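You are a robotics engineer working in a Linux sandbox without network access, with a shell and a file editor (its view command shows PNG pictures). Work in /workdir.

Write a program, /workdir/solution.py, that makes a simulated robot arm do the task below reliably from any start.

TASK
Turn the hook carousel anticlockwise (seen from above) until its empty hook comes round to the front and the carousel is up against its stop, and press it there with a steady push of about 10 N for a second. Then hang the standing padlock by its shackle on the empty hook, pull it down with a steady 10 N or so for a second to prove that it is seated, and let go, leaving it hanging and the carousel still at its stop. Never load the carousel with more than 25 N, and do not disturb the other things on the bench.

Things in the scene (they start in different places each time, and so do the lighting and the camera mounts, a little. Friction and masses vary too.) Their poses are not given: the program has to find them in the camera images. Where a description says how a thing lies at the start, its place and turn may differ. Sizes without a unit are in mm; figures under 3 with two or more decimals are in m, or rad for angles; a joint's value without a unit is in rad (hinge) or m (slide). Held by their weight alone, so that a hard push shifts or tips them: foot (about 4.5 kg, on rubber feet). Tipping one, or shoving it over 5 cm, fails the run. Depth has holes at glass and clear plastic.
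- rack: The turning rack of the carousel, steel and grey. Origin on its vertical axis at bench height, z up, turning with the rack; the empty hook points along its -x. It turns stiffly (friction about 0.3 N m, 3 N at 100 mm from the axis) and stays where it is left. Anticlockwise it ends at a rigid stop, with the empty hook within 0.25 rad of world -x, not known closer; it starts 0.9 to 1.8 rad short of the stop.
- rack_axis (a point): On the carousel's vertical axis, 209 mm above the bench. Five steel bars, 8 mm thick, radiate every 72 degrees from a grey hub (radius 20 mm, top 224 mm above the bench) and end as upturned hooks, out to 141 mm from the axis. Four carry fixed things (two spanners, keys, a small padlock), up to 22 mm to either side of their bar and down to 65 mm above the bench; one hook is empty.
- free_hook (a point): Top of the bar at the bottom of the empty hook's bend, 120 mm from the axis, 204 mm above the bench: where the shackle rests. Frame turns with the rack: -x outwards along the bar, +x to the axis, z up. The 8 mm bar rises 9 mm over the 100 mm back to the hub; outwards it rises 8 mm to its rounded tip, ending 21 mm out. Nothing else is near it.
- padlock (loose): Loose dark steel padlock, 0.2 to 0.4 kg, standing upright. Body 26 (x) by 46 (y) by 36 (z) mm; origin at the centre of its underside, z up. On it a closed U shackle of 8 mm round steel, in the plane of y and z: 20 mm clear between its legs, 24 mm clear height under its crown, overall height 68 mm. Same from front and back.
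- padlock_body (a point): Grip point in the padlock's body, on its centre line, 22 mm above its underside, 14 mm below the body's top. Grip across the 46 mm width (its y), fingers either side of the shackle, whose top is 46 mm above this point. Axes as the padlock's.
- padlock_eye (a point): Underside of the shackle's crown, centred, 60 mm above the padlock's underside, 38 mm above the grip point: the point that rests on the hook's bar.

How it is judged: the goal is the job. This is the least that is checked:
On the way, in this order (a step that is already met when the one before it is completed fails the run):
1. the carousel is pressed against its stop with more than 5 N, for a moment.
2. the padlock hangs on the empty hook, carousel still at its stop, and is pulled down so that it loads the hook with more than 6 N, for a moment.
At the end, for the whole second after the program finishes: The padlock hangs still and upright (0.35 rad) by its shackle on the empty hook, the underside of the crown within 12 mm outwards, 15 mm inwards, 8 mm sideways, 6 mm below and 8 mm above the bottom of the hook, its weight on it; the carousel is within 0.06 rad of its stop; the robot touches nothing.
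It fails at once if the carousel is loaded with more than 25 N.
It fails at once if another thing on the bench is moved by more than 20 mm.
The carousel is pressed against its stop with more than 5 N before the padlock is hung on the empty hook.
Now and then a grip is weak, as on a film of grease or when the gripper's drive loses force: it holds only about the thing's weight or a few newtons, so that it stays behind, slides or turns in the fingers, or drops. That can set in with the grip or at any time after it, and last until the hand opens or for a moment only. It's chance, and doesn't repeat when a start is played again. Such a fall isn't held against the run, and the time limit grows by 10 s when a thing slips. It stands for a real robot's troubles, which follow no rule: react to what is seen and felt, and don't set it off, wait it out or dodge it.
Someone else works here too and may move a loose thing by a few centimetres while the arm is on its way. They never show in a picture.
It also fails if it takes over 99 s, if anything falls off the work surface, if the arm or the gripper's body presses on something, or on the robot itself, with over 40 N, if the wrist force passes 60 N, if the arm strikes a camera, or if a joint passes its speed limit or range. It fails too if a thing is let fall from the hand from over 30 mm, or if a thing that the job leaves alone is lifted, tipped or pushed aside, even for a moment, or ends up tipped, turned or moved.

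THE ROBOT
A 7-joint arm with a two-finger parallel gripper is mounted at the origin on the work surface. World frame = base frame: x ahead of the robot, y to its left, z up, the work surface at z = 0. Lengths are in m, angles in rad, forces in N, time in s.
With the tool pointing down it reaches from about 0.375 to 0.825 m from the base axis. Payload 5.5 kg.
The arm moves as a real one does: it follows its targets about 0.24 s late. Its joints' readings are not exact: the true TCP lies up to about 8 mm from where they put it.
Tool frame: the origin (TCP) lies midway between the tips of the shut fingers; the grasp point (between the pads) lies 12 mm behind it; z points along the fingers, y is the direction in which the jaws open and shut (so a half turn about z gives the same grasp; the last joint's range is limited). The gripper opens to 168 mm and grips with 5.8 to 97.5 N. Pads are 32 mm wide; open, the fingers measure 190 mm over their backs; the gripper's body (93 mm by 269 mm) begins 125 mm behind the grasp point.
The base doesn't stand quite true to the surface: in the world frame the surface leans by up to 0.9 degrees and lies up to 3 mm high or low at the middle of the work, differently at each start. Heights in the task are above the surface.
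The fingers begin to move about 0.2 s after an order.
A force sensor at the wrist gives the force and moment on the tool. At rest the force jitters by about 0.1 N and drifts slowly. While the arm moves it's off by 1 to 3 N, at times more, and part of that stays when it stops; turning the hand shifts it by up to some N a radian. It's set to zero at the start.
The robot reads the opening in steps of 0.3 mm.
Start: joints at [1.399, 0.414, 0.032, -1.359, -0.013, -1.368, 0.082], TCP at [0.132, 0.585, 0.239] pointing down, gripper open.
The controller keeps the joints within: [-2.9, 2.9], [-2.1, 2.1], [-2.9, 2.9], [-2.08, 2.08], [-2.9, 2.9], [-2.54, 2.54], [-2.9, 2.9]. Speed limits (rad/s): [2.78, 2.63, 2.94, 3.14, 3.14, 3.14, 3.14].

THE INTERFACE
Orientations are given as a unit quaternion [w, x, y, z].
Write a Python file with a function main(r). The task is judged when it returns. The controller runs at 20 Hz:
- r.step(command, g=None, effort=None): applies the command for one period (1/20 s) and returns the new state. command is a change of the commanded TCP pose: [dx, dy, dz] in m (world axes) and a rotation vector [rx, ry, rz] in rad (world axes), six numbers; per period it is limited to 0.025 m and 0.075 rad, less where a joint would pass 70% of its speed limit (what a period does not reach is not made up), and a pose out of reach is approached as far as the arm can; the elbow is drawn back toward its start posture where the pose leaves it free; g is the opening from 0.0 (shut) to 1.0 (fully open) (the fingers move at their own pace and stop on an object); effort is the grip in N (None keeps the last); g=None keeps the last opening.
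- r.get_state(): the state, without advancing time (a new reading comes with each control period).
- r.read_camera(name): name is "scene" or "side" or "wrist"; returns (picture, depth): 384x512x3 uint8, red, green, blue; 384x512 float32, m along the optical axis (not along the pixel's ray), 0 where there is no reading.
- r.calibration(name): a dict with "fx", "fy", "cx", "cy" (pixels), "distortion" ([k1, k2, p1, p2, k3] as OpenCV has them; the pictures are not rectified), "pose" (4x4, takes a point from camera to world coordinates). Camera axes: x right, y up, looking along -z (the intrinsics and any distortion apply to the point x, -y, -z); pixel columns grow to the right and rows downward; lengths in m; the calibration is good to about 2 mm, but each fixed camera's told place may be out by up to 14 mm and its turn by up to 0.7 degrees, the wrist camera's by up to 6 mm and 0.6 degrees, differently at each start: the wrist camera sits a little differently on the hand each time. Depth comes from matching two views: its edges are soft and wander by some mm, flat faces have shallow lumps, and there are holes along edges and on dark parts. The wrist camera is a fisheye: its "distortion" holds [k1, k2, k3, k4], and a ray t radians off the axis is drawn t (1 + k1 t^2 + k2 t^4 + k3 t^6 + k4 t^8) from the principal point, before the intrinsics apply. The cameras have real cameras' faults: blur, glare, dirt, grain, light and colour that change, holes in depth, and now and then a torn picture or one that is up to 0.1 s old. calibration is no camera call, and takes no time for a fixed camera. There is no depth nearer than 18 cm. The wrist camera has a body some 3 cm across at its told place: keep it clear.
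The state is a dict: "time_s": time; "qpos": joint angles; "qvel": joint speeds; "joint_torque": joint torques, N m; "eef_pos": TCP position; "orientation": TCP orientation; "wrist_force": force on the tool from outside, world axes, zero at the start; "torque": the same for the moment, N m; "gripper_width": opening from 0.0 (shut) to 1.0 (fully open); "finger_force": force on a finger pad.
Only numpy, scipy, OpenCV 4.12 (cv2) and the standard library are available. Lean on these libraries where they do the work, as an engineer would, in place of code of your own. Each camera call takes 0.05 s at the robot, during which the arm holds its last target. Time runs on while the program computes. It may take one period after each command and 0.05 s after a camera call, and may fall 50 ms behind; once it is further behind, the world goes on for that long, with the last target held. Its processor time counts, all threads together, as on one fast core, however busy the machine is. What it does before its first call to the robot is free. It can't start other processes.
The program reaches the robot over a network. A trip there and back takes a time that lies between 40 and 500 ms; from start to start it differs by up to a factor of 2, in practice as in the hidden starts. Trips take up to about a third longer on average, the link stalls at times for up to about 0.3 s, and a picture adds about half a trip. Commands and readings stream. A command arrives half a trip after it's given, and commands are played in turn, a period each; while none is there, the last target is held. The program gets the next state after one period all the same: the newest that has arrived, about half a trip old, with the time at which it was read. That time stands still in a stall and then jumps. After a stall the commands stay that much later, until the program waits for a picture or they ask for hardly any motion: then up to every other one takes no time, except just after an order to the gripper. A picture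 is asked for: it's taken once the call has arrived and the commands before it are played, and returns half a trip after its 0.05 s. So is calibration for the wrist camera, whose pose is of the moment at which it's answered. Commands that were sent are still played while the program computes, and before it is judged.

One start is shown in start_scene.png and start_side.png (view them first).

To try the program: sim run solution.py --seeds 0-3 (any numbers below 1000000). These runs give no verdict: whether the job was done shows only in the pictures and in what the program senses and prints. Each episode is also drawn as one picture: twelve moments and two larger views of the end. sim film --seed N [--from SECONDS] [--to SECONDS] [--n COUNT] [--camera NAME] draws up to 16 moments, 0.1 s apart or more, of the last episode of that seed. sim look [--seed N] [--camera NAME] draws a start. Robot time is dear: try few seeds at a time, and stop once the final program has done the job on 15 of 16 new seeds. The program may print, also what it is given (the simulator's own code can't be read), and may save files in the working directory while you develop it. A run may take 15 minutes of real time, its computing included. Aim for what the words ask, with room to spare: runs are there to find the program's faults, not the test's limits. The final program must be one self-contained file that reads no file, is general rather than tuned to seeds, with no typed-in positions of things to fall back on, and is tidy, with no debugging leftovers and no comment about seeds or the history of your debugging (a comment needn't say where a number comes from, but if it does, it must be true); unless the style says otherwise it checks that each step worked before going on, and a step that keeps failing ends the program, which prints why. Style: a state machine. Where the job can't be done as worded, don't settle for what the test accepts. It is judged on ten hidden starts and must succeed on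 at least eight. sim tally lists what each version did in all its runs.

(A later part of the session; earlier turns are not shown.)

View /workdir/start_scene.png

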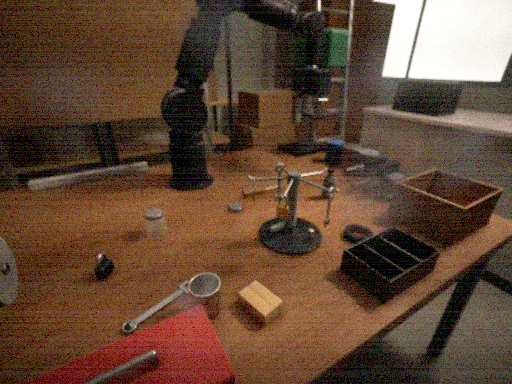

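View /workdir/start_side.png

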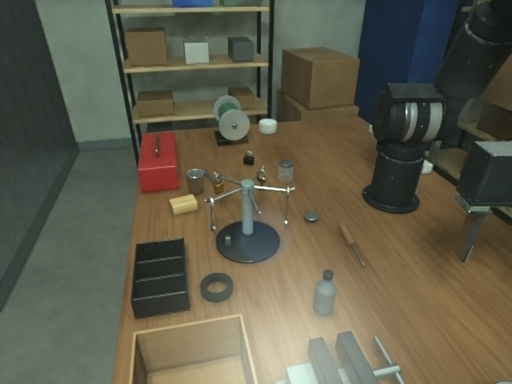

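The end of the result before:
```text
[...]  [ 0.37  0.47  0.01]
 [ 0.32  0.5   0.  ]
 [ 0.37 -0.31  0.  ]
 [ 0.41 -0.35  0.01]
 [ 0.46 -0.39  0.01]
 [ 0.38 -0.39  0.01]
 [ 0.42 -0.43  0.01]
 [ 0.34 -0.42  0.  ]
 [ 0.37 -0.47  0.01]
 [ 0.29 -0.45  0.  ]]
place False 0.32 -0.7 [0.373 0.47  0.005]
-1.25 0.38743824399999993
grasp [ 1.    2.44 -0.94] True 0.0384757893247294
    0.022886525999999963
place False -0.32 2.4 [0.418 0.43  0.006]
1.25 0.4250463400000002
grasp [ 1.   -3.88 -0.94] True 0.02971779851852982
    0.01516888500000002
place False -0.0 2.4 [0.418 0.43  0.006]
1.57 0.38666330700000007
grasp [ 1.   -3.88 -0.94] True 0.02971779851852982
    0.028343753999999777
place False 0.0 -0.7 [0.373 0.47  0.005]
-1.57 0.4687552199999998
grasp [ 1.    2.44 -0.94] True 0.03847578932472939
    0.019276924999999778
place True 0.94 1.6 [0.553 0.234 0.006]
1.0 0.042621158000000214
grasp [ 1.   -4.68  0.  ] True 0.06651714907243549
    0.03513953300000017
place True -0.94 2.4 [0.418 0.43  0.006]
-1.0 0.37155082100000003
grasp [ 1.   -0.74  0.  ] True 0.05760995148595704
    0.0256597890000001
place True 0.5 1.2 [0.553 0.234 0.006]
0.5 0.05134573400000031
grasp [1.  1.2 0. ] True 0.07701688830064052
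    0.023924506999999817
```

```bash
cd /workdir; sim run rec.py --seeds 13-14
```

```text
seed 13: ran (73.63 s, 0.05 s of it while the program computed)
  peaks (forces smoothed over 0.04 s; joint_speed as a share of its limit): {'wrist_N': 11.95, 'joint_speed': 0.42}; upsets: ['foot was moved 32 mm at 6.2 s']
  printed:
    /workdir/data/r_221406_162.pkl
      0.0 s  calibrate
      0.0 s  locate_carousel
      0.0 s  find_empty_hook
    rack [ 0.6136 -0.0447  0.004 ] [0.038 1.295 2.551 3.808 5.065] [28  0 35 24 73] [ True  True  True  True  True]
      4.8 s  straddle_bar
    rack [ 0.5977 -0.0713  0.0018] [0.036 1.293 2.549 3.806 5.063] [60  1 60 41 71] [ True  True  True  True  True]
             failed: the carousel has been moved
      8.0 s  straddle_bar
    rack [ 0.5972 -0.0722  0.0017] [0.035 1.292 2.549 3.805 5.062] [42  0 45 35 59] [ True  True  True  True  True]
     11.9 s  turn_to_stop
     17.7 s  press_stop
             pressed with 11.2 N
     22.6 s  check_stop
    rack [ 0.5968 -0.0719  0.0043] [0.51  1.767 3.023 4.28  5.536] [75 60  0 65 52] [ True  True  True  True  True]
    hangs 0 0
    [[1.018, 0.586, 0.352], [1.294, 0.596, 0.345], [1.551, 0.596, 0.349], [3.012, 0.512, -0.185], [3.331, 0.586, 0.353]]
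     24.1 s  find_padlock
    lockfit 88 [np.float64(2.1)] [0.5966 0.3585 0.006 ] [0. 0. 1.] [0.96 0.28 0.  ]
     26.8 s  grasp_padlock
    grasp [1.   1.85 0.  ] True 0.028558246698419942
    lockfit 188 [np.float64(1.1)] [0.5923 0.3572 0.0037] [0. 0. 1.] [0.97 0.24 0.  ]
     33.3 s  lift_padlock
    held 352 [ 0.    -0.024 -0.   ] [-0.0009 -0.0211 -0.0007] 0.97
     35.2 s  carry_padlock
    INJECT drop [0.57150988 0.31303291 0.26566168]
             failed: the padlock slipped out of the fingers
     37.3 s  find_fallen
    [[1.11, 0.535, 0.236]]
     40.1 s  find_padlock
    lockfit 88 [np.float64(2.0), np.float64(13.2), np.float64(4.7)] [0.5337 0.2332 0.0058] [0. 0. 1.] [ 0.84 -0.54  0.  ]
     41.6 s  grasp_padlock
    grasp [1. 1. 0.] True 0.06774744325186476
    lockfit 190 [np.float64(1.3), np.float64(15.1), np.float64(5.8)] [0.5298 0.2354 0.0033] [0. 0. 1.] [-0.87  0.5   0.  ]
     46.6 s  lift_padlock
    held 348 [ 0.    -0.024 -0.   ] [ 0.     -0.0216 -0.0146] 0.96
     48.4 s  carry_padlock
     51.2 s  aim_at_hook
    rack [ 0.5963 -0.0717  0.0046] [0.506 1.763 3.02  4.276 5.533] [74 60  0 59 59] [ True  True  True  True  True]
    held 216 [ 0.     -0.0216 -0.0146] [ 0.     -0.0218 -0.0086] 0.95
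     52.2 s  thread_shackle
     60.3 s  pull_padlock
    seat at -0.001
             pulled with 9.7 N [ 0.53146645 -1.05391614 13.30475882]
     67.2 s  release_padlock
     68.9 s  check_result
    rack [ 0.5966 -0.0716  0.0045] [0.509 1.766 3.022 4.279 5.535] [66 56 97 60 49] [ True  True  True  True  True]
    hangs 28 30
    Done: the padlock hangs on the empty hook, with the carousel at its stop.
seed 14: ran (47.93 s, 0.42 s of it while the program computed)
  peaks (forces smoothed over 0.04 s; joint_speed as a share of its limit): {'wrist_N': 16.31, 'joint_speed': 0.43}
  printed:
    /workdir/data/r_221406_492.pkl
      0.0 s  calibrate
      0.0 s  locate_carousel
      0.0 s  find_empty_hook
    rack [ 0.5396 -0.0822  0.0026] [5.871 0.845 2.101 3.358 4.614] [54 76  0 24 44] [ True  True  True  True  True]
      4.9 s  straddle_bar
    rack [ 0.54   -0.0824  0.0021] [5.871 0.845 2.102 3.358 4.615] [61 39  0 43 40] [ True  True  True  True  True]
      9.5 s  turn_to_stop
     16.4 s  press_stop
             pressed with 10.3 N
     21.3 s  check_stop
    rack [ 0.539  -0.0828  0.0027] [5.842 0.816 2.073 3.329 4.586] [42 64 49  0 62] [ True  True  True  True  True]
    hangs 0 0
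    [[0.997, 0.601, -0.269], [1.532, 0.607, -0.272], [1.863, 0.606, -0.271], [3.078, 0.498, 0.036]]
     22.8 s  find_padlock
    lockfit 96 [np.float64(2.0)] [ 0.6015 -0.2754  0.0021] [0. 0. 1.] [-0.98  0.19  0.  ]
     25.5 s  grasp_padlock
    grasp [1.   4.52 0.16] True 0.018702215290061608
    lockfit 229 [np.float64(1.0)] [ 0.5978 -0.276   0.0015] [0. 0. 1.] [-0.97  0.25  0.  ]
     31.8 s  lift_padlock
    held 392 [-0.0019 -0.0239  0.1567] [-0.0022 -0.0224  0.1572] 0.97
     33.8 s  carry_padlock
    INJECT drop [ 0.55143363 -0.26173185  0.26589152]
             failed: the padlock slipped out of the fingers
     35.9 s  find_fallen
    rack [ 0.5393 -0.0829  0.0028] [5.842 0.815 2.072 3.328 4.585] [49 58 61  0 57] [ True  True  True  True  True]
    hangs 0 0
    [[1.452, 0.535, -0.33], [5.809, 0.628, -0.061]]
     40.8 s  find_padlock
    lockfit 141 [np.float64(5.4), np.float64(1.7), np.float64(5.2)] [ 0.5142 -0.3352  0.0148] [0.99 0.12 0.  ] [-0.12  0.99  0.  ]
     42.6 s  grasp_padlock
             failed: no room for the gripper at the padlock
     42.6 s  find_padlock
    lockfit 135 [np.float64(5.9), np.float64(1.6), np.float64(5.1)] [ 0.5159 -0.3345  0.0153] [0.99 0.13 0.  ] [-0.13  0.99  0.  ]
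     44.4 s  grasp_padlock
             failed: no room for the gripper at the padlock
     44.4 s  find_padlock
    lockfit 145 [np.float64(5.8), np.float64(1.8), np.float64(5.3)] [ 0.5146 -0.3329  0.0152] [1.   0.01 0.  ] [-0.01  1.    0.  ]
     45.2 s  grasp_padlock
             failed: no room for the gripper at the padlock
     45.2 s  find_padlock
    lockfit 146 [np.float64(5.8), np.float64(1.6), np.float64(5.3)] [ 0.5144 -0.3333  0.0151] [0.99 0.12 0.  ] [-0.12  0.99  0.  ]
     46.4 s  grasp_padlock
    Giving up, grasp_padlock keeps failing: no room for the gripper at the padlock.
seed 13 drawn, picture: /workdir/pics/film_20_13.png
seed 14 drawn, picture: /workdir/pics/film_20_14.png
2 run
```

```bash
cd /workdir; cat > t1.py <<'E'
from replay import *
import viz,cv2,copy
exec(open('patch.py').read(),S.__dict__)
S.print=lambda *a:None
j=S.Job(Rep('data/r_221406_492.pkl'));j.run()
pickle.dump({k:getattr(j,k) for k in('hold','rack','clutter','hook','lock','bare_bench','hub_guess')},open('st14.pkl','wb'))
p=j.lock[:3,3];ob=j.obstacles(p);im=viz.top(ob,np.ones(len(ob),bool),.1,1.1,-.8,.2,.0012,dot=4)
cv2.circle(im,(int((p[0]-.1)/.0012),int((.2-p[1])/.0012)),10,(255,255,255),2);cv2.imwrite('m.png',im)
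for flip in(1,-1):
  for lean in np.linspace(-.94,.94,13):
    yaw=S.bearing(j.lock[:3,1])+flip*np.pi/2;h=j.grip_pose(j.lock,yaw,lean);r=S.backed_off(h,.09)
    d=[S.hand_clearance(h,.086,x[None]) for x in ob[::2]]
    print(flip,round(lean,2),round(S.Hold.of(h,j.lock,1).pitch,2),round(min(d),3),ob[::2][np.argmin(d)].round(3),[int(S.reachable(x)) for x in(h,r,S.at_height(r,.265))],round(j.room_for(h,.086,ob),3))
E
python3 t1.py
```

View /workdir/m.png

```text
1 -0.94 0.63 0.005 [ 0.691 -0.251  0.081] [0, 0, 0] -1.0
1 -0.78 0.79 0.023 [ 0.647 -0.158  0.1  ] [0, 0, 0] -1.0
1 -0.63 0.94 0.015 [ 0.547 -0.195  0.143] [0, 0, 0] -1.0
1 -0.47 1.1 -0.003 [ 0.545 -0.215  0.158] [0, 0, 0] -1.0
1 -0.31 1.26 -0.015 [ 0.545 -0.215  0.188] [0, 0, 0] -1.0
1 -0.16 1.41 -0.02 [ 0.545 -0.215  0.188] [0, 0, 0] -1.0
1 0.0 1.57 -0.02 [ 0.545 -0.215  0.188] [1, 1, 1] -1.0
1 0.16 1.73 -0.016 [ 0.523 -0.213  0.215] [1, 1, 1] -1.0
1 0.31 1.88 -0.01 [ 0.501 -0.209  0.158] [1, 1, 1] -1.0
1 0.47 2.04 -0.004 [ 0.501 -0.209  0.158] [1, 1, 1] -1.0
1 0.63 2.2 0.014 [ 0.501 -0.209  0.158] [1, 1, 1] 0.014
1 0.78 2.35 0.026 [ 0.373 -0.264  0.081] [1, 0, 1] -1.0
1 0.94 2.51 0.002 [ 0.373 -0.264  0.081] [0, 0, 1] -1.0
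-1 -0.94 -2.51 0.002 [ 0.373 -0.264  0.081] [0, 0, 1] -1.0
-1 -0.78 -2.35 0.026 [ 0.373 -0.264  0.081] [1, 0, 1] -1.0
-1 -0.63 -2.2 0.014 [ 0.501 -0.209  0.158] [1, 1, 1] 0.014
-1 -0.47 -2.04 -0.004 [ 0.501 -0.209  0.158] [1, 1, 1] -1.0
-1 -0.31 -1.88 -0.01 [ 0.501 -0.209  0.188] [1, 1, 1] -1.0
-1 -0.16 -1.73 -0.016 [ 0.523 -0.213  0.215] [1, 1, 1] -1.0
-1 0.0 -1.57 -0.02 [ 0.545 -0.215  0.188] [1, 1, 1] -1.0
-1 0.16 -1.41 -0.02 [ 0.545 -0.215  0.188] [1, 1, 1] -1.0
-1 0.31 -1.26 -0.015 [ 0.545 -0.215  0.188] [1, 1, 1] -1.0
-1 0.47 -1.1 -0.003 [ 0.545 -0.215  0.158] [1, 1, 0] -1.0
-1 0.63 -0.94 0.015 [ 0.547 -0.195  0.143] [1, 0, 0] -1.0
-1 0.78 -0.79 0.023 [ 0.647 -0.158  0.22 ] [0, 0, 0] -1.0
-1 0.94 -0.63 -0.002 [ 0.746 -0.27   0.089] [0, 0, 0] -1.0
```

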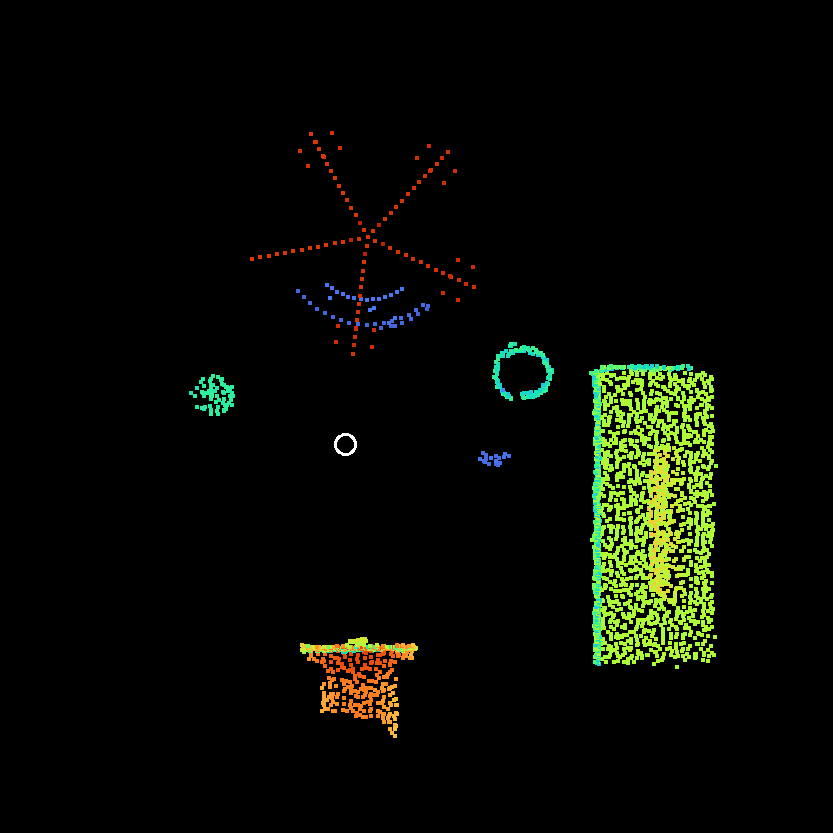

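```bash
cd /workdir; python3 - <<'E'
s=open('solution.py').read()
a='''                if abs(hold.pitch) < 1.9:
                    plans.append('''
assert a in s
s=s.replace(a,"                plans.append(")
open('solution.py','w').write(s)
E
sim run rec.py --seeds 14-15
```

```text
seed 14: stopped at 109.01 s: out of time (109.01 s, 0.18 s of it while the program computed)
  peaks (forces smoothed over 0.04 s; joint_speed as a share of its limit): {'wrist_N': 20.12, 'joint_speed': 0.7}
  printed:
    /workdir/data/r_221530_492.pkl
      0.0 s  calibrate
      0.0 s  locate_carousel
      0.0 s  find_empty_hook
    rack [ 0.5396 -0.0822  0.0026] [5.871 0.845 2.101 3.358 4.614] [54 76  0 24 44] [ True  True  True  True  True]
      4.9 s  straddle_bar
    rack [ 0.5401 -0.0824  0.0018] [5.871 0.845 2.102 3.358 4.615] [63 39  0 43 36] [ True  True  True  True  True]
      9.4 s  turn_to_stop
     16.3 s  press_stop
             pressed with 10.1 N
     21.2 s  check_stop
    rack [ 0.5388 -0.0827  0.0026] [5.842 0.815 2.072 3.328 4.585] [41 60 53  0 55] [ True  True  True  True  True]
    hangs 0 0
    [[0.997, 0.601, -0.269], [1.532, 0.607, -0.272], [1.538, 0.605, -0.272]]
     22.7 s  find_padlock
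    lockfit 96 [np.float64(2.0)] [ 0.599  -0.2755  0.0022] [0. 0. 1.] [-0.96  0.28  0.  ]
     25.4 s  grasp_padlock
    grasp [1.   4.43 0.31] True 0.0305540487160756
    lockfit 268 [np.float64(1.4)] [ 0.5977 -0.276   0.001 ] [0. 0. 1.] [ 0.96 -0.28  0.  ]
     32.4 s  lift_padlock
    held 455 [-0.0037 -0.0234  0.3133] [-0.0034 -0.0228  0.3087] 0.99
     34.2 s  carry_padlock
    INJECT drop [ 0.56005229 -0.27941813  0.26533721]
             failed: the padlock slipped out of the fingers
     36.3 s  find_fallen
    rack [ 0.5392 -0.0833  0.0027] [5.846 0.819 2.076 3.333 4.589] [50 62 61  0 58] [ True  True  True  True  True]
    hangs 0 0
    [[1.317, 0.481, -0.417], [3.857, 0.629, -0.047]]
     41.4 s  find_padlock
    lockfit 138 [np.float64(5.6), np.float64(1.6), np.float64(5.3)] [ 0.4605 -0.4315  0.0149] [0.85 0.52 0.  ] [-0.52  0.85  0.  ]
     43.4 s  grasp_padlock
    grasp [1.   0.55 0.31] False 0.027076134193394434
    lockfit 305 [np.float64(5.7), np.float64(1.0), np.float64(5.3)] [ 0.459  -0.4272  0.0136] [0.89 0.45 0.  ] [-0.45  0.89 -0.  ]
     50.4 s  lift_padlock
    held 526 [ 0.014  -0.0078 -1.2575] [ 0.0141 -0.0069 -1.2494] 0.94
     52.2 s  put_down
    place False 0.32 -2.7 [ 0.459 -0.387  0.   ]
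    lockfit 294 [np.float64(5.7), np.float64(1.0), np.float64(5.3)] [ 0.4756 -0.3781  0.0141] [-0.88 -0.48  0.  ] [ 0.48 -0.88  0.  ]
     64.5 s  grasp_padlock
    grasp [ 1.    0.5  -0.94] True 0.03219764562673594
    lockfit 299 [np.float64(5.7), np.float64(1.0), np.float64(5.1)] [ 0.4749 -0.3767  0.0137] [-0.89 -0.45  0.  ] [ 0.45 -0.89  0.  ]
     75.1 s  lift_padlock
    held 406 [-0.0168 -0.0146  0.6308] [-0.0167 -0.0155  0.6187] 0.98
     77.0 s  carry_padlock
     80.1 s  aim_at_hook
    rack [ 0.5384 -0.0827  0.0027] [5.844 0.817 2.074 3.331 4.587] [55 72 64  0 63] [ True  True  True  True  True]
    held 409 [-0.0167 -0.0155  0.6187] [-0.0167 -0.0085  0.7094] 0.92
             failed: the padlock has slipped too far in the fingers
     81.0 s  put_down
    place True 0.71 -0.1 [ 0.298 -0.376 -0.001]
    lockfit 236 [np.float64(1.1), np.float64(11.4), np.float64(4.8)] [ 0.298  -0.3761 -0.0034] [0. 0. 1.] [0.12 0.99 0.  ]
     90.8 s  grasp_padlock
    grasp [ 1.   -0.12  0.16] True 0.041831804805223645
    lockfit 243 [np.float64(1.1), np.float64(13.7), np.float64(5.7)] [ 0.2988 -0.3778 -0.0008] [0. 0. 1.] [-0.11 -0.99  0.  ]
     97.0 s  lift_padlock
    held 453 [-0.0019 -0.0239  0.1567] [-0.0013 -0.0237  0.1676] 0.98
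     98.8 s  carry_padlock
    101.3 s  aim_at_hook
    rack [ 0.5389 -0.0836  0.003 ] [5.843 0.816 2.073 3.329 4.586] [53 69 56  0 61] [ True  True  True  True  True]
    held 449 [-0.0013 -0.0237  0.1676] [-0.0013 -0.0235  0.1726] 0.97
    102.8 s  thread_shackle
seed 15: ran (69.86 s, 0.19 s of it while the program computed)
  peaks (forces smoothed over 0.04 s; joint_speed as a share of its limit): {'wrist_N': 10.61, 'joint_speed': 0.4}
  printed:
    /workdir/data/r_221530_663.pkl
      0.0 s  calibrate
      0.0 s  locate_carousel
      0.0 s  find_empty_hook
    rack [ 5.081e-01  7.200e-02 -1.000e-04] [0.372 1.629 2.886 4.142 5.399] [40  0 33 35 71] [ True  True  True  True  True]
      4.5 s  straddle_bar
    rack [ 0.5093  0.0716 -0.0014] [0.376 1.632 2.889 4.146 5.402] [44  0 52 33 62] [ True  True  True  True  True]
      9.6 s  turn_to_stop
     13.8 s  press_stop
             pressed with 11.0 N
     19.7 s  check_stop
    rack [ 5.065e-01  6.720e-02 -5.000e-04] [0.459 1.716 2.973 4.229 5.486] [69 55  0 60 40] [ True  True  True  True  True]
    hangs 0 0
    [[0.44, 0.475, -0.346], [1.982, 0.463, -0.351], [2.895, 0.443, -0.043], [3.08, 0.393, -0.056], [3.084, 0.483, -0.331]]
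     21.3 s  find_padlock
    lockfit 83 [np.float64(1.8)] [ 0.4722 -0.3576 -0.0062] [0. 0. 1.] [-0.58 -0.82  0.  ]
     24.4 s  grasp_padlock
    grasp [ 1.   -0.61  0.16] True 0.07018802426609876
    lockfit 230 [np.float64(1.2)] [ 0.4722 -0.3554 -0.0069] [0. 0. 1.] [-0.67 -0.74  0.  ]
     29.9 s  lift_padlock
    held 434 [-0.0019 -0.0239  0.1567] [-0.0012 -0.0233  0.1283] 0.97
     31.8 s  carry_padlock
    INJECT drop [ 0.46909625 -0.33030933  0.26558919]
             failed: the padlock slipped out of the fingers
     33.9 s  find_fallen
    [[2.436, 0.314, -0.406], [8.416, 0.722, 0.294]]
     35.9 s  find_padlock
    lockfit 96 [np.float64(4.6), np.float64(13.3), np.float64(2.0)] [ 0.2853 -0.4137  0.0157] [1.   0.08 0.  ] [-0.  0.  1.]
     39.4 s  grasp_padlock
    grasp [0.   0.08 0.94] False 0.025239227988635336
    lockfit 168 [np.float64(4.0), np.float64(11.1), np.float64(4.2)] [ 0.3268 -0.4064 -0.0105] [0. 0. 1.] [-0.99 -0.14  0.  ]
             failed: lost sight of the padlock
     43.6 s  find_padlock
    lockfit 90 [np.float64(4.2), np.float64(13.3), np.float64(2.0)] [ 0.2896 -0.4156  0.0161] [0.99 0.16 0.  ] [-0.  0.  1.]
     47.5 s  grasp_padlock
    grasp [0.   0.16 0.94] False 0.017899120466571956
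    lockfit 165 [np.float64(4.2), np.float64(11.3), np.float64(4.0)] [ 0.3429 -0.3966  0.0123] [-0.85 -0.53  0.  ] [0. 0. 1.]
             failed: lost sight of the padlock
     51.9 s  find_padlock
    lockfit 90 [np.float64(4.6), np.float64(13.7), np.float64(1.9)] [ 0.2881 -0.4117  0.0159] [1.   0.02 0.  ] [-0.  0.  1.]
     55.9 s  grasp_padlock
    grasp [0.   0.02 0.94] False 0.02474730451725432
    lockfit 173 [np.float64(4.5), np.float64(11.3), np.float64(4.2)] [ 0.346  -0.406   0.0125] [-1.   -0.06  0.  ] [ 0. -0.  1.]
             failed: lost sight of the padlock
     60.1 s  find_padlock
    lockfit 93 [np.float64(4.7), np.float64(13.3), np.float64(1.8)] [ 0.2871 -0.4138  0.0159] [1.   0.07 0.  ] [-0.  0.  1.]
     64.0 s  grasp_padlock
    grasp [0.   0.07 0.94] False 0.028633949132817433
    lockfit 163 [np.float64(4.4), np.float64(11.6), np.float64(4.3)] [ 0.3438 -0.397   0.0126] [-0.92 -0.38  0.  ] [ 0. -0.  1.]
    Giving up, grasp_padlock keeps failing: lost sight of the padlock.
seed 14 drawn, picture: /workdir/pics/film_22_14.png
seed 15 drawn, picture: /workdir/pics/film_22_15.png
2 run
```

```bash
cd /workdir; cat > t3.py <<'E'
from off2 import *
from viz import dimg,top
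np.set_printoptions(precision=2,suppress=True,linewidth=150)
o=load('data/r_221530_492.pkl');sp=np.abs(o['qvel'])/[2.78,2.63,2.94,3.14,3.14,3.14,3.14]
k=np.flatnonzero(sp.max(1)>.55);print(np.c_[o['time_s'][k],sp[k].argmax(1),sp[k].max(1),o['qpos'][k]][::3]);print(o['qpos'].min(0),o['qpos'].max(0))
F=np.linalg.norm(o['wrist_force'],axis=1);k=np.flatnonzero((F>9)&(o['time_s']>22));print(np.c_[o['time_s'][k],o['wrist_force'][k]][::2])
k=(o['time_s']>76)&(o['time_s']<81);print(o['finger_force'][k].round())
o=load('data/r_221530_663.pkl');ks=[k-1 for i,k,s in o['marks'] if s.startswith('lockfit')][2:4];ims=[]
for k in ks:
    p=o['pics'][k][1];v,H=view(o,k)
    P=v.points.copy();P[:,2]=v.heights
    ims.append(np.hstack([cv2.resize(p[0][130:230,200:320,::-1],None,fx=5,fy=5),cv2.resize(dimg(p[1],.2,.55)[130:230,200:320],None,fx=5,fy=5,interpolation=0),top(P,v.heights>.005,.22,.42,-.51,-.31,.0004,zmax=.06,dot=4)[:500]]))
cv2.imwrite('m.png',np.vstack(ims))
E
python3 t3.py
```

View /workdir/m.png

```text
[[67.86  6.    0.58 -0.7   0.02  0.04 -1.9  -0.06 -0.82  0.15]
 [68.01  6.    0.66 -0.73 -0.01 -0.01 -1.93  0.08 -0.76 -0.15]
 [68.16  6.    0.68 -0.76 -0.01 -0.07 -1.94  0.25 -0.74 -0.46]
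 [68.31  6.    0.69 -0.82  0.01 -0.12 -1.93  0.43 -0.77 -0.79]
 [68.46  6.    0.68 -0.9   0.05 -0.16 -1.89  0.6  -0.85 -1.12]
 [68.61  6.    0.56 -1.    0.12 -0.18 -1.85  0.74 -0.98 -1.41]]
[-1.59 -0.22 -0.7  -1.99 -0.43 -2.07 -2.36] [ 1.4   0.96  0.49 -0.67  0.88 -0.74  1.72]
[[61.67 -2.18  1.26 10.36]
 [61.77 -3.94  2.79 16.54]
 [61.88 -3.76  2.62 19.68]]
[70. 70. 70. 70. 70. 70. 70. 70. 70. 70. 70. 70. 70. 70. 70. 70. 70. 70. 70. 70. 70. 70. 70. 70. 70. 70. 70. 70. 70. 70. 70. 70. 70. 70. 70. 70. 70.
 70. 70. 70. 70. 70. 70. 70. 70. 70. 70. 70. 70. 70. 70. 70. 70. 70. 70. 70. 70. 70. 70. 70. 70. 70. 70. 70. 70. 70. 70. 70. 70. 70. 70. 70. 70. 70.
 70. 70. 70. 70. 70. 70. 70. 70. 70. 70. 70. 70. 70. 70.]
```

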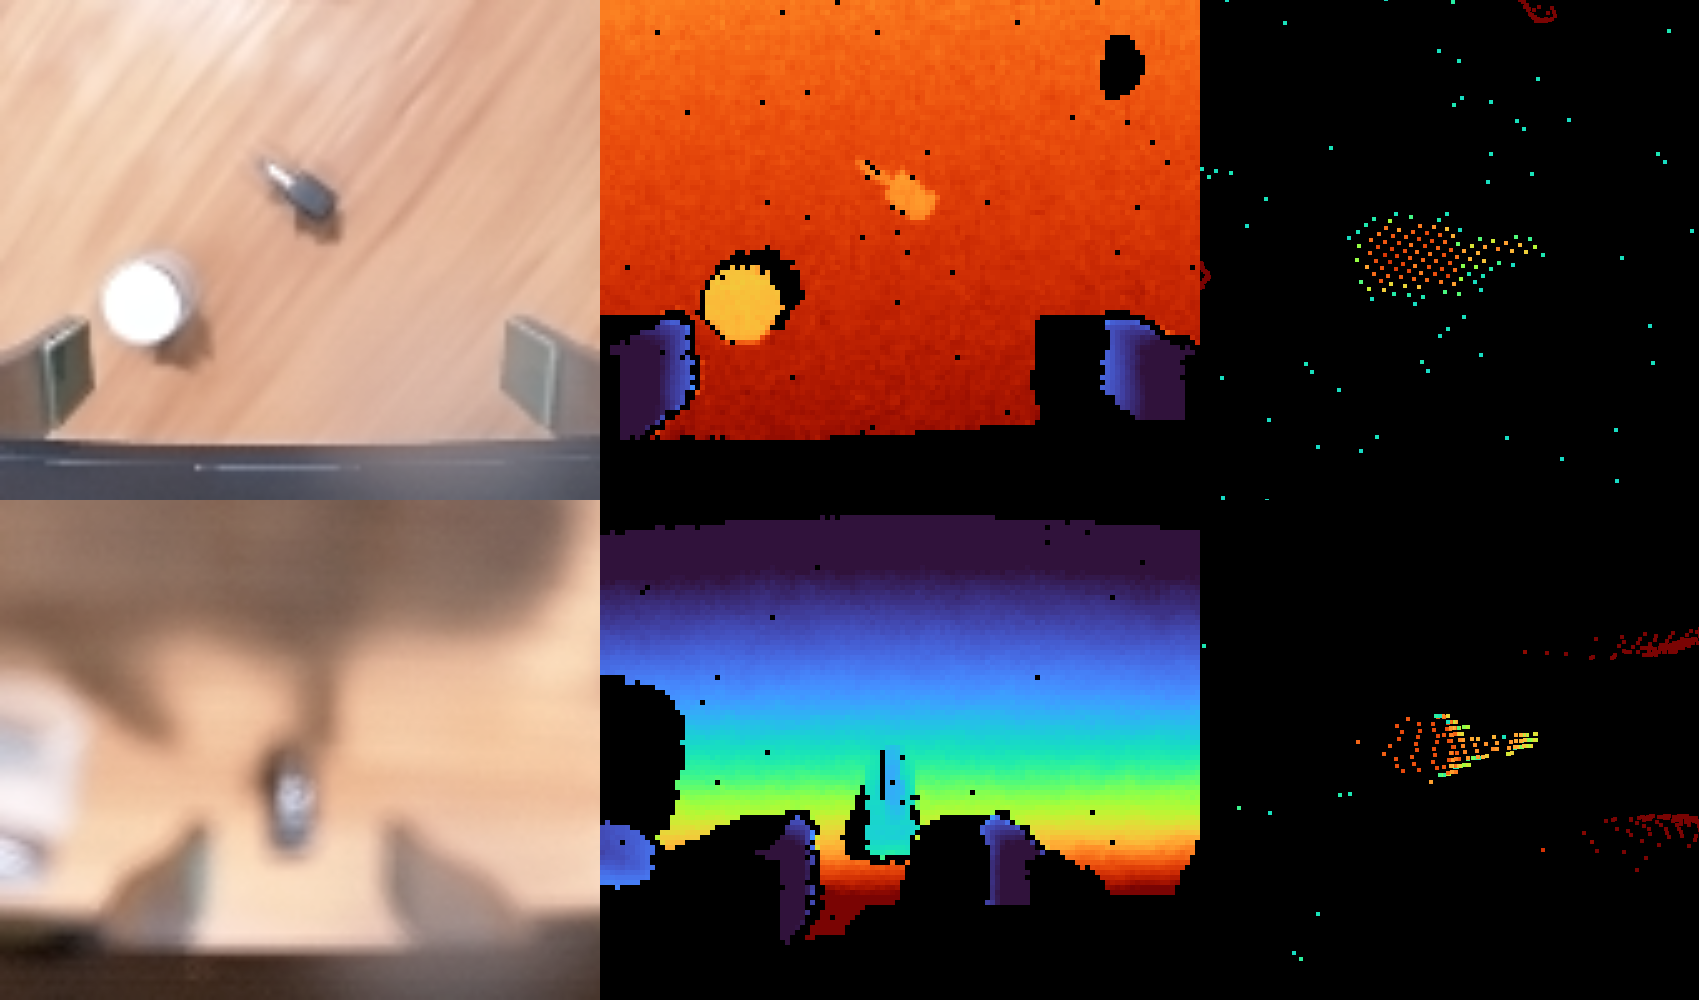

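```bash
cd /workdir; python3 - <<'E'
s=open('solution.py').read()
def sub(a,b):
    global s
    assert s.count(a)==1,(a,s.count(a));s=s.replace(a,b)
sub('''            start = min((np.r_[centre, yaw] for yaw in np.arange(0, 2 * np.pi, np.pi / 8)),
                        key=lambda x: np.abs(misfit(x, posture)).sum())
''','''            starts = (np.r_[centre - back * heading(yaw)[:2], yaw]
                      for yaw, back in product(np.arange(0, 2 * np.pi, np.pi / 8), (0, 0.018)))
            start = min(starts, key=lambda x: np.abs(misfit(x, posture)).sum())
''')
sub("not -0.3 < hold.pitch < 0.7 or hold.z > -0.008","not -0.4 < hold.pitch < 0.85 or hold.z > 0")
sub('''        seconds = 1.35 * max(np.linalg.norm(shift) / speed, np.hypot(turn[0], 2 * turn[1]) / 1.3, 0.2)
''','''        lean = max(abs(angles[1]), abs(angles[1] + turn[1]))
        spin = np.hypot((1 + 0.4 * lean) * turn[0], 2 * turn[1])
        seconds = 1.35 * max(np.linalg.norm(shift) / speed, spin / 1.3, 0.2)
''')
sub('''        for u in np.cumsum(pace) / pace.sum():
            self.step(frame(start + u * shift, Rotation.from_euler("ZYX", angles + u * turn)))
            if abort and abort():
                return False
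        return True
''','''        throttled = False
        for u in np.cumsum(pace) / pace.sum():
            self.step(frame(start + u * shift, Rotation.from_euler("ZYX", angles + u * turn)))
            throttled |= np.any(np.abs(self.state["qvel"]) > 0.62 * JOINT_SPEED_LIMITS)
            if abort and abort():
                return False
        if throttled and not self.settle():  # the controller drops motion that is too fast for a joint
            return self.move(goal, speed / 2, abort)
        return True
''')
sub("USABLE_JOINT_RANGE = ","JOINT_SPEED_LIMITS = np.array([2.78, 2.63, 2.94, 3.14, 3.14, 3.14, 3.14])\nUSABLE_JOINT_RANGE = ")
sub("if np.linalg.norm(lost_at[:2] - self.hub_guess) < 0.18:","if np.linalg.norm(lost_at - self.rack.point(self.hook, HOOK_RADIUS, self.SEATED[1])) < 0.06:")
open('solution.py','w').write(s)
E
cat > t4.py <<'E'
from off2 import *
import solution as S
for f in('data/r_221530_663.pkl','data/r_221530_492.pkl'):
  o=load(f);g=np.array([float(x) for x in [m for m in o['marks'] if m[2].startswith('rack')][0][2].split('[')[1].split()[:2]]);rk=fit_rack(view(o,5+1)[0],g)
  for i,k,s in o['marks']:
    if s.startswith('lockfit'):
        v,H=view(o,k-1);v.hand=H;xy=np.array([float(x) for x in s.split('] [')[1].split()[:2]]);t=time.process_time();fit_resting_lock(v,rk,xy,POSTURES);print('   ',round(time.process_time()-t,2))
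E
python3 t4.py && sim run rec.py --seeds 14-15 | grep -v -e ^'    rack' -e lockfit
```

```text
lockfit 80 [np.float64(1.8), np.float64(14.0), np.float64(5.5)] [ 0.4722 -0.358  -0.0062] [0. 0. 1.] [-0.56 -0.83  0.  ]
    0.08
lockfit 224 [np.float64(1.1), np.float64(13.4), np.float64(5.9)] [ 0.4724 -0.3553 -0.0069] [0. 0. 1.] [-0.67 -0.74  0.  ]
    0.08
lockfit 90 [np.float64(4.4), np.float64(13.7), np.float64(2.0)] [ 0.286  -0.4125  0.0157] [1.   0.02 0.  ] [-0.  0.  1.]
    0.07
lockfit 157 [np.float64(4.0), np.float64(11.3), np.float64(1.2)] [ 0.2854 -0.4108  0.0125] [1.   0.07 0.  ] [-0.  0.  1.]
    0.07
lockfit 87 [np.float64(4.3), np.float64(13.4), np.float64(2.0)] [ 0.2899 -0.4153  0.0161] [0.99 0.16 0.  ] [-0.  0.  1.]
    0.1
lockfit 159 [np.float64(4.1), np.float64(11.2), np.float64(1.0)] [ 0.2854 -0.4104  0.0122] [1.   0.06 0.  ] [-0.  0.  1.]
    0.09
lockfit 90 [np.float64(4.6), np.float64(13.8), np.float64(1.9)] [ 0.2881 -0.4117  0.0158] [1.   0.02 0.  ] [-0.  0.  1.]
    0.09
lockfit 149 [np.float64(3.5), np.float64(10.7), np.float64(1.2)] [ 0.2847 -0.4089  0.0124] [1.   0.03 0.  ] [-0.  0.  1.]
    0.08
lockfit 89 [np.float64(4.7), np.float64(13.8), np.float64(2.0)] [ 0.2902 -0.4127  0.0161] [1.   0.05 0.  ] [-0.  0.  1.]
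    0.09
lockfit 135 [np.float64(4.5), np.float64(12.3), np.float64(1.3)] [ 0.2854 -0.4117  0.0125] [1.   0.07 0.  ] [-0.  0.  1.]
    0.07
lockfit 94 [np.float64(2.0), np.float64(15.0), np.float64(5.1)] [ 0.5989 -0.2751  0.0022] [0. 0. 1.] [-0.97  0.25  0.  ]
    0.1
lockfit 203 [np.float64(1.5), np.float64(12.5), np.float64(5.5)] [ 0.5977 -0.2759  0.0009] [0. 0. 1.] [ 0.96 -0.29  0.  ]
    0.11
lockfit 137 [np.float64(5.6), np.float64(1.6), np.float64(5.3)] [ 0.4607 -0.4318  0.0148] [0.85 0.53 0.  ] [-0.53  0.85  0.  ]
    0.11
lockfit 243 [np.float64(5.6), np.float64(1.0), np.float64(5.3)] [ 0.4598 -0.4287  0.0136] [0.87 0.49 0.  ] [-0.49  0.87  0.  ]
    0.11
lockfit 294 [np.float64(5.7), np.float64(1.0), np.float64(5.3)] [ 0.4756 -0.3781  0.0141] [-0.88 -0.48  0.  ] [ 0.48 -0.88  0.  ]
    0.11
lockfit 271 [np.float64(5.1), np.float64(1.0), np.float64(5.5)] [ 0.4752 -0.3764  0.0137] [-0.89 -0.45  0.  ] [ 0.45 -0.89  0.  ]
    0.11
lockfit 221 [np.float64(1.0), np.float64(10.8), np.float64(5.1)] [ 0.2981 -0.376  -0.0034] [0. 0. 1.] [0.12 0.99 0.  ]
    0.11
lockfit 240 [np.float64(1.1), np.float64(13.7), np.float64(6.3)] [ 0.2988 -0.3778 -0.0008] [0. 0. 1.] [-0.11 -0.99  0.  ]
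    0.11
seed 14: stopped at 99.01 s: out of time (99.01 s, 0.1 s of it while the program computed)
  peaks (forces smoothed over 0.04 s; joint_speed as a share of its limit): {'wrist_N': 23.13, 'joint_speed': 0.68}
  printed:
    /workdir/data/r_221720_492.pkl
      0.0 s  calibrate
      0.0 s  locate_carousel
      0.0 s  find_empty_hook
      4.9 s  straddle_bar
      9.4 s  turn_to_stop
     16.3 s  press_stop
             pressed with 10.1 N
     21.2 s  check_stop
    hangs 0 0
    [[0.997, 0.601, -0.269], [1.532, 0.607, -0.272], [1.538, 0.605, -0.272]]
     22.7 s  find_padlock
     25.4 s  grasp_padlock
    grasp [1.   4.43 0.31] True 0.0305540487160756
     32.6 s  lift_padlock
    held 454 [-0.0037 -0.0234  0.3133] [-0.0036 -0.0225  0.3117] 0.98
     34.6 s  carry_padlock
    INJECT drop [ 0.56558519 -0.28383198  0.26557908]
             failed: the padlock slipped out of the fingers
     36.7 s  find_fallen
    [[1.868, 0.378, -0.414], [3.732, 0.624, -0.054]]
     39.5 s  find_padlock
     41.6 s  grasp_padlock
    grasp [ 1.   -0.55  0.31] False 0.020452114383133782
     46.8 s  lift_padlock
    held 505 [ 0.014  -0.0078 -1.2575] [ 0.0137 -0.0073 -1.2334] 0.96
     48.6 s  put_down
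    place False 0.34 -2.9 [ 0.373 -0.47  -0.   ]
     60.1 s  grasp_padlock
    grasp [ 1.    0.22 -0.94] True 0.11082149907573417
     74.3 s  lift_padlock
    held 403 [-0.0168 -0.0146  0.6308] [-0.0168 -0.0147  0.6484] 0.99
     77.5 s  carry_padlock
     80.9 s  aim_at_hook
    held 390 [-0.0168 -0.0147  0.6484] [-0.0166 -0.0146  0.644 ] 0.97
     83.1 s  thread_shackle
     93.2 s  pull_padlock
seed 15: stopped at 99.01 s: out of time (99.01 s, 0.38 s of it while the program computed)
  peaks (forces smoothed over 0.04 s; joint_speed as a share of its limit): {'wrist_N': 12.39, 'joint_speed': 0.7}
  printed:
    /workdir/data/r_221720_663.pkl
      0.0 s  calibrate
      0.0 s  locate_carousel
      0.0 s  find_empty_hook
      4.5 s  straddle_bar
      9.6 s  turn_to_stop
     13.8 s  press_stop
             pressed with 11.0 N
     19.7 s  check_stop
    hangs 0 0
    [[0.44, 0.475, -0.346], [1.982, 0.463, -0.351], [2.895, 0.443, -0.043], [3.08, 0.393, -0.056], [3.084, 0.483, -0.331]]
     21.3 s  find_padlock
     24.4 s  grasp_padlock
    grasp [ 1.   -0.61  0.16] True 0.07018802426609876
     29.9 s  lift_padlock
    held 425 [-0.0019 -0.0239  0.1567] [-0.0012 -0.0231  0.1329] 0.97
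     31.8 s  carry_padlock
    INJECT drop [ 0.46909628 -0.33030936  0.26558916]
             failed: the padlock slipped out of the fingers
     33.9 s  find_fallen
    [[2.211, 0.488, -0.319], [8.412, 0.722, 0.294]]
     35.9 s  find_padlock
     37.5 s  grasp_padlock
    grasp [ 1.   -0.89  0.31] False 0.0891240937504986
     43.0 s  lift_padlock
    held 507 [ 0.014  -0.0078 -1.2575] [ 0.0143 -0.0068 -1.2642] 0.98
     45.0 s  put_down
    place False 0.31 -2.7 [ 0.459 -0.387 -0.006]
     56.0 s  grasp_padlock
    grasp [ 1.    0.47 -0.94] True 0.0344615088549816
     68.4 s  lift_padlock
    held 379 [-0.0168 -0.0146  0.6308] [-0.0154 -0.015   0.6083] 0.98
     71.6 s  carry_padlock
     78.6 s  aim_at_hook
    held 377 [-0.0154 -0.015   0.6083] [-0.0153 -0.0152  0.6078] 0.98
     79.6 s  thread_shackle
     88.3 s  pull_padlock
    seat at -0.0022
             pulled with 9.3 N [ 2.02646943 -0.7872789  13.66778284]
     95.8 s  release_padlock
     97.5 s  check_result
seed 14 drawn, picture: /workdir/pics/film_24_14.png
seed 15 drawn, picture: /workdir/pics/film_24_15.png
2 run
```

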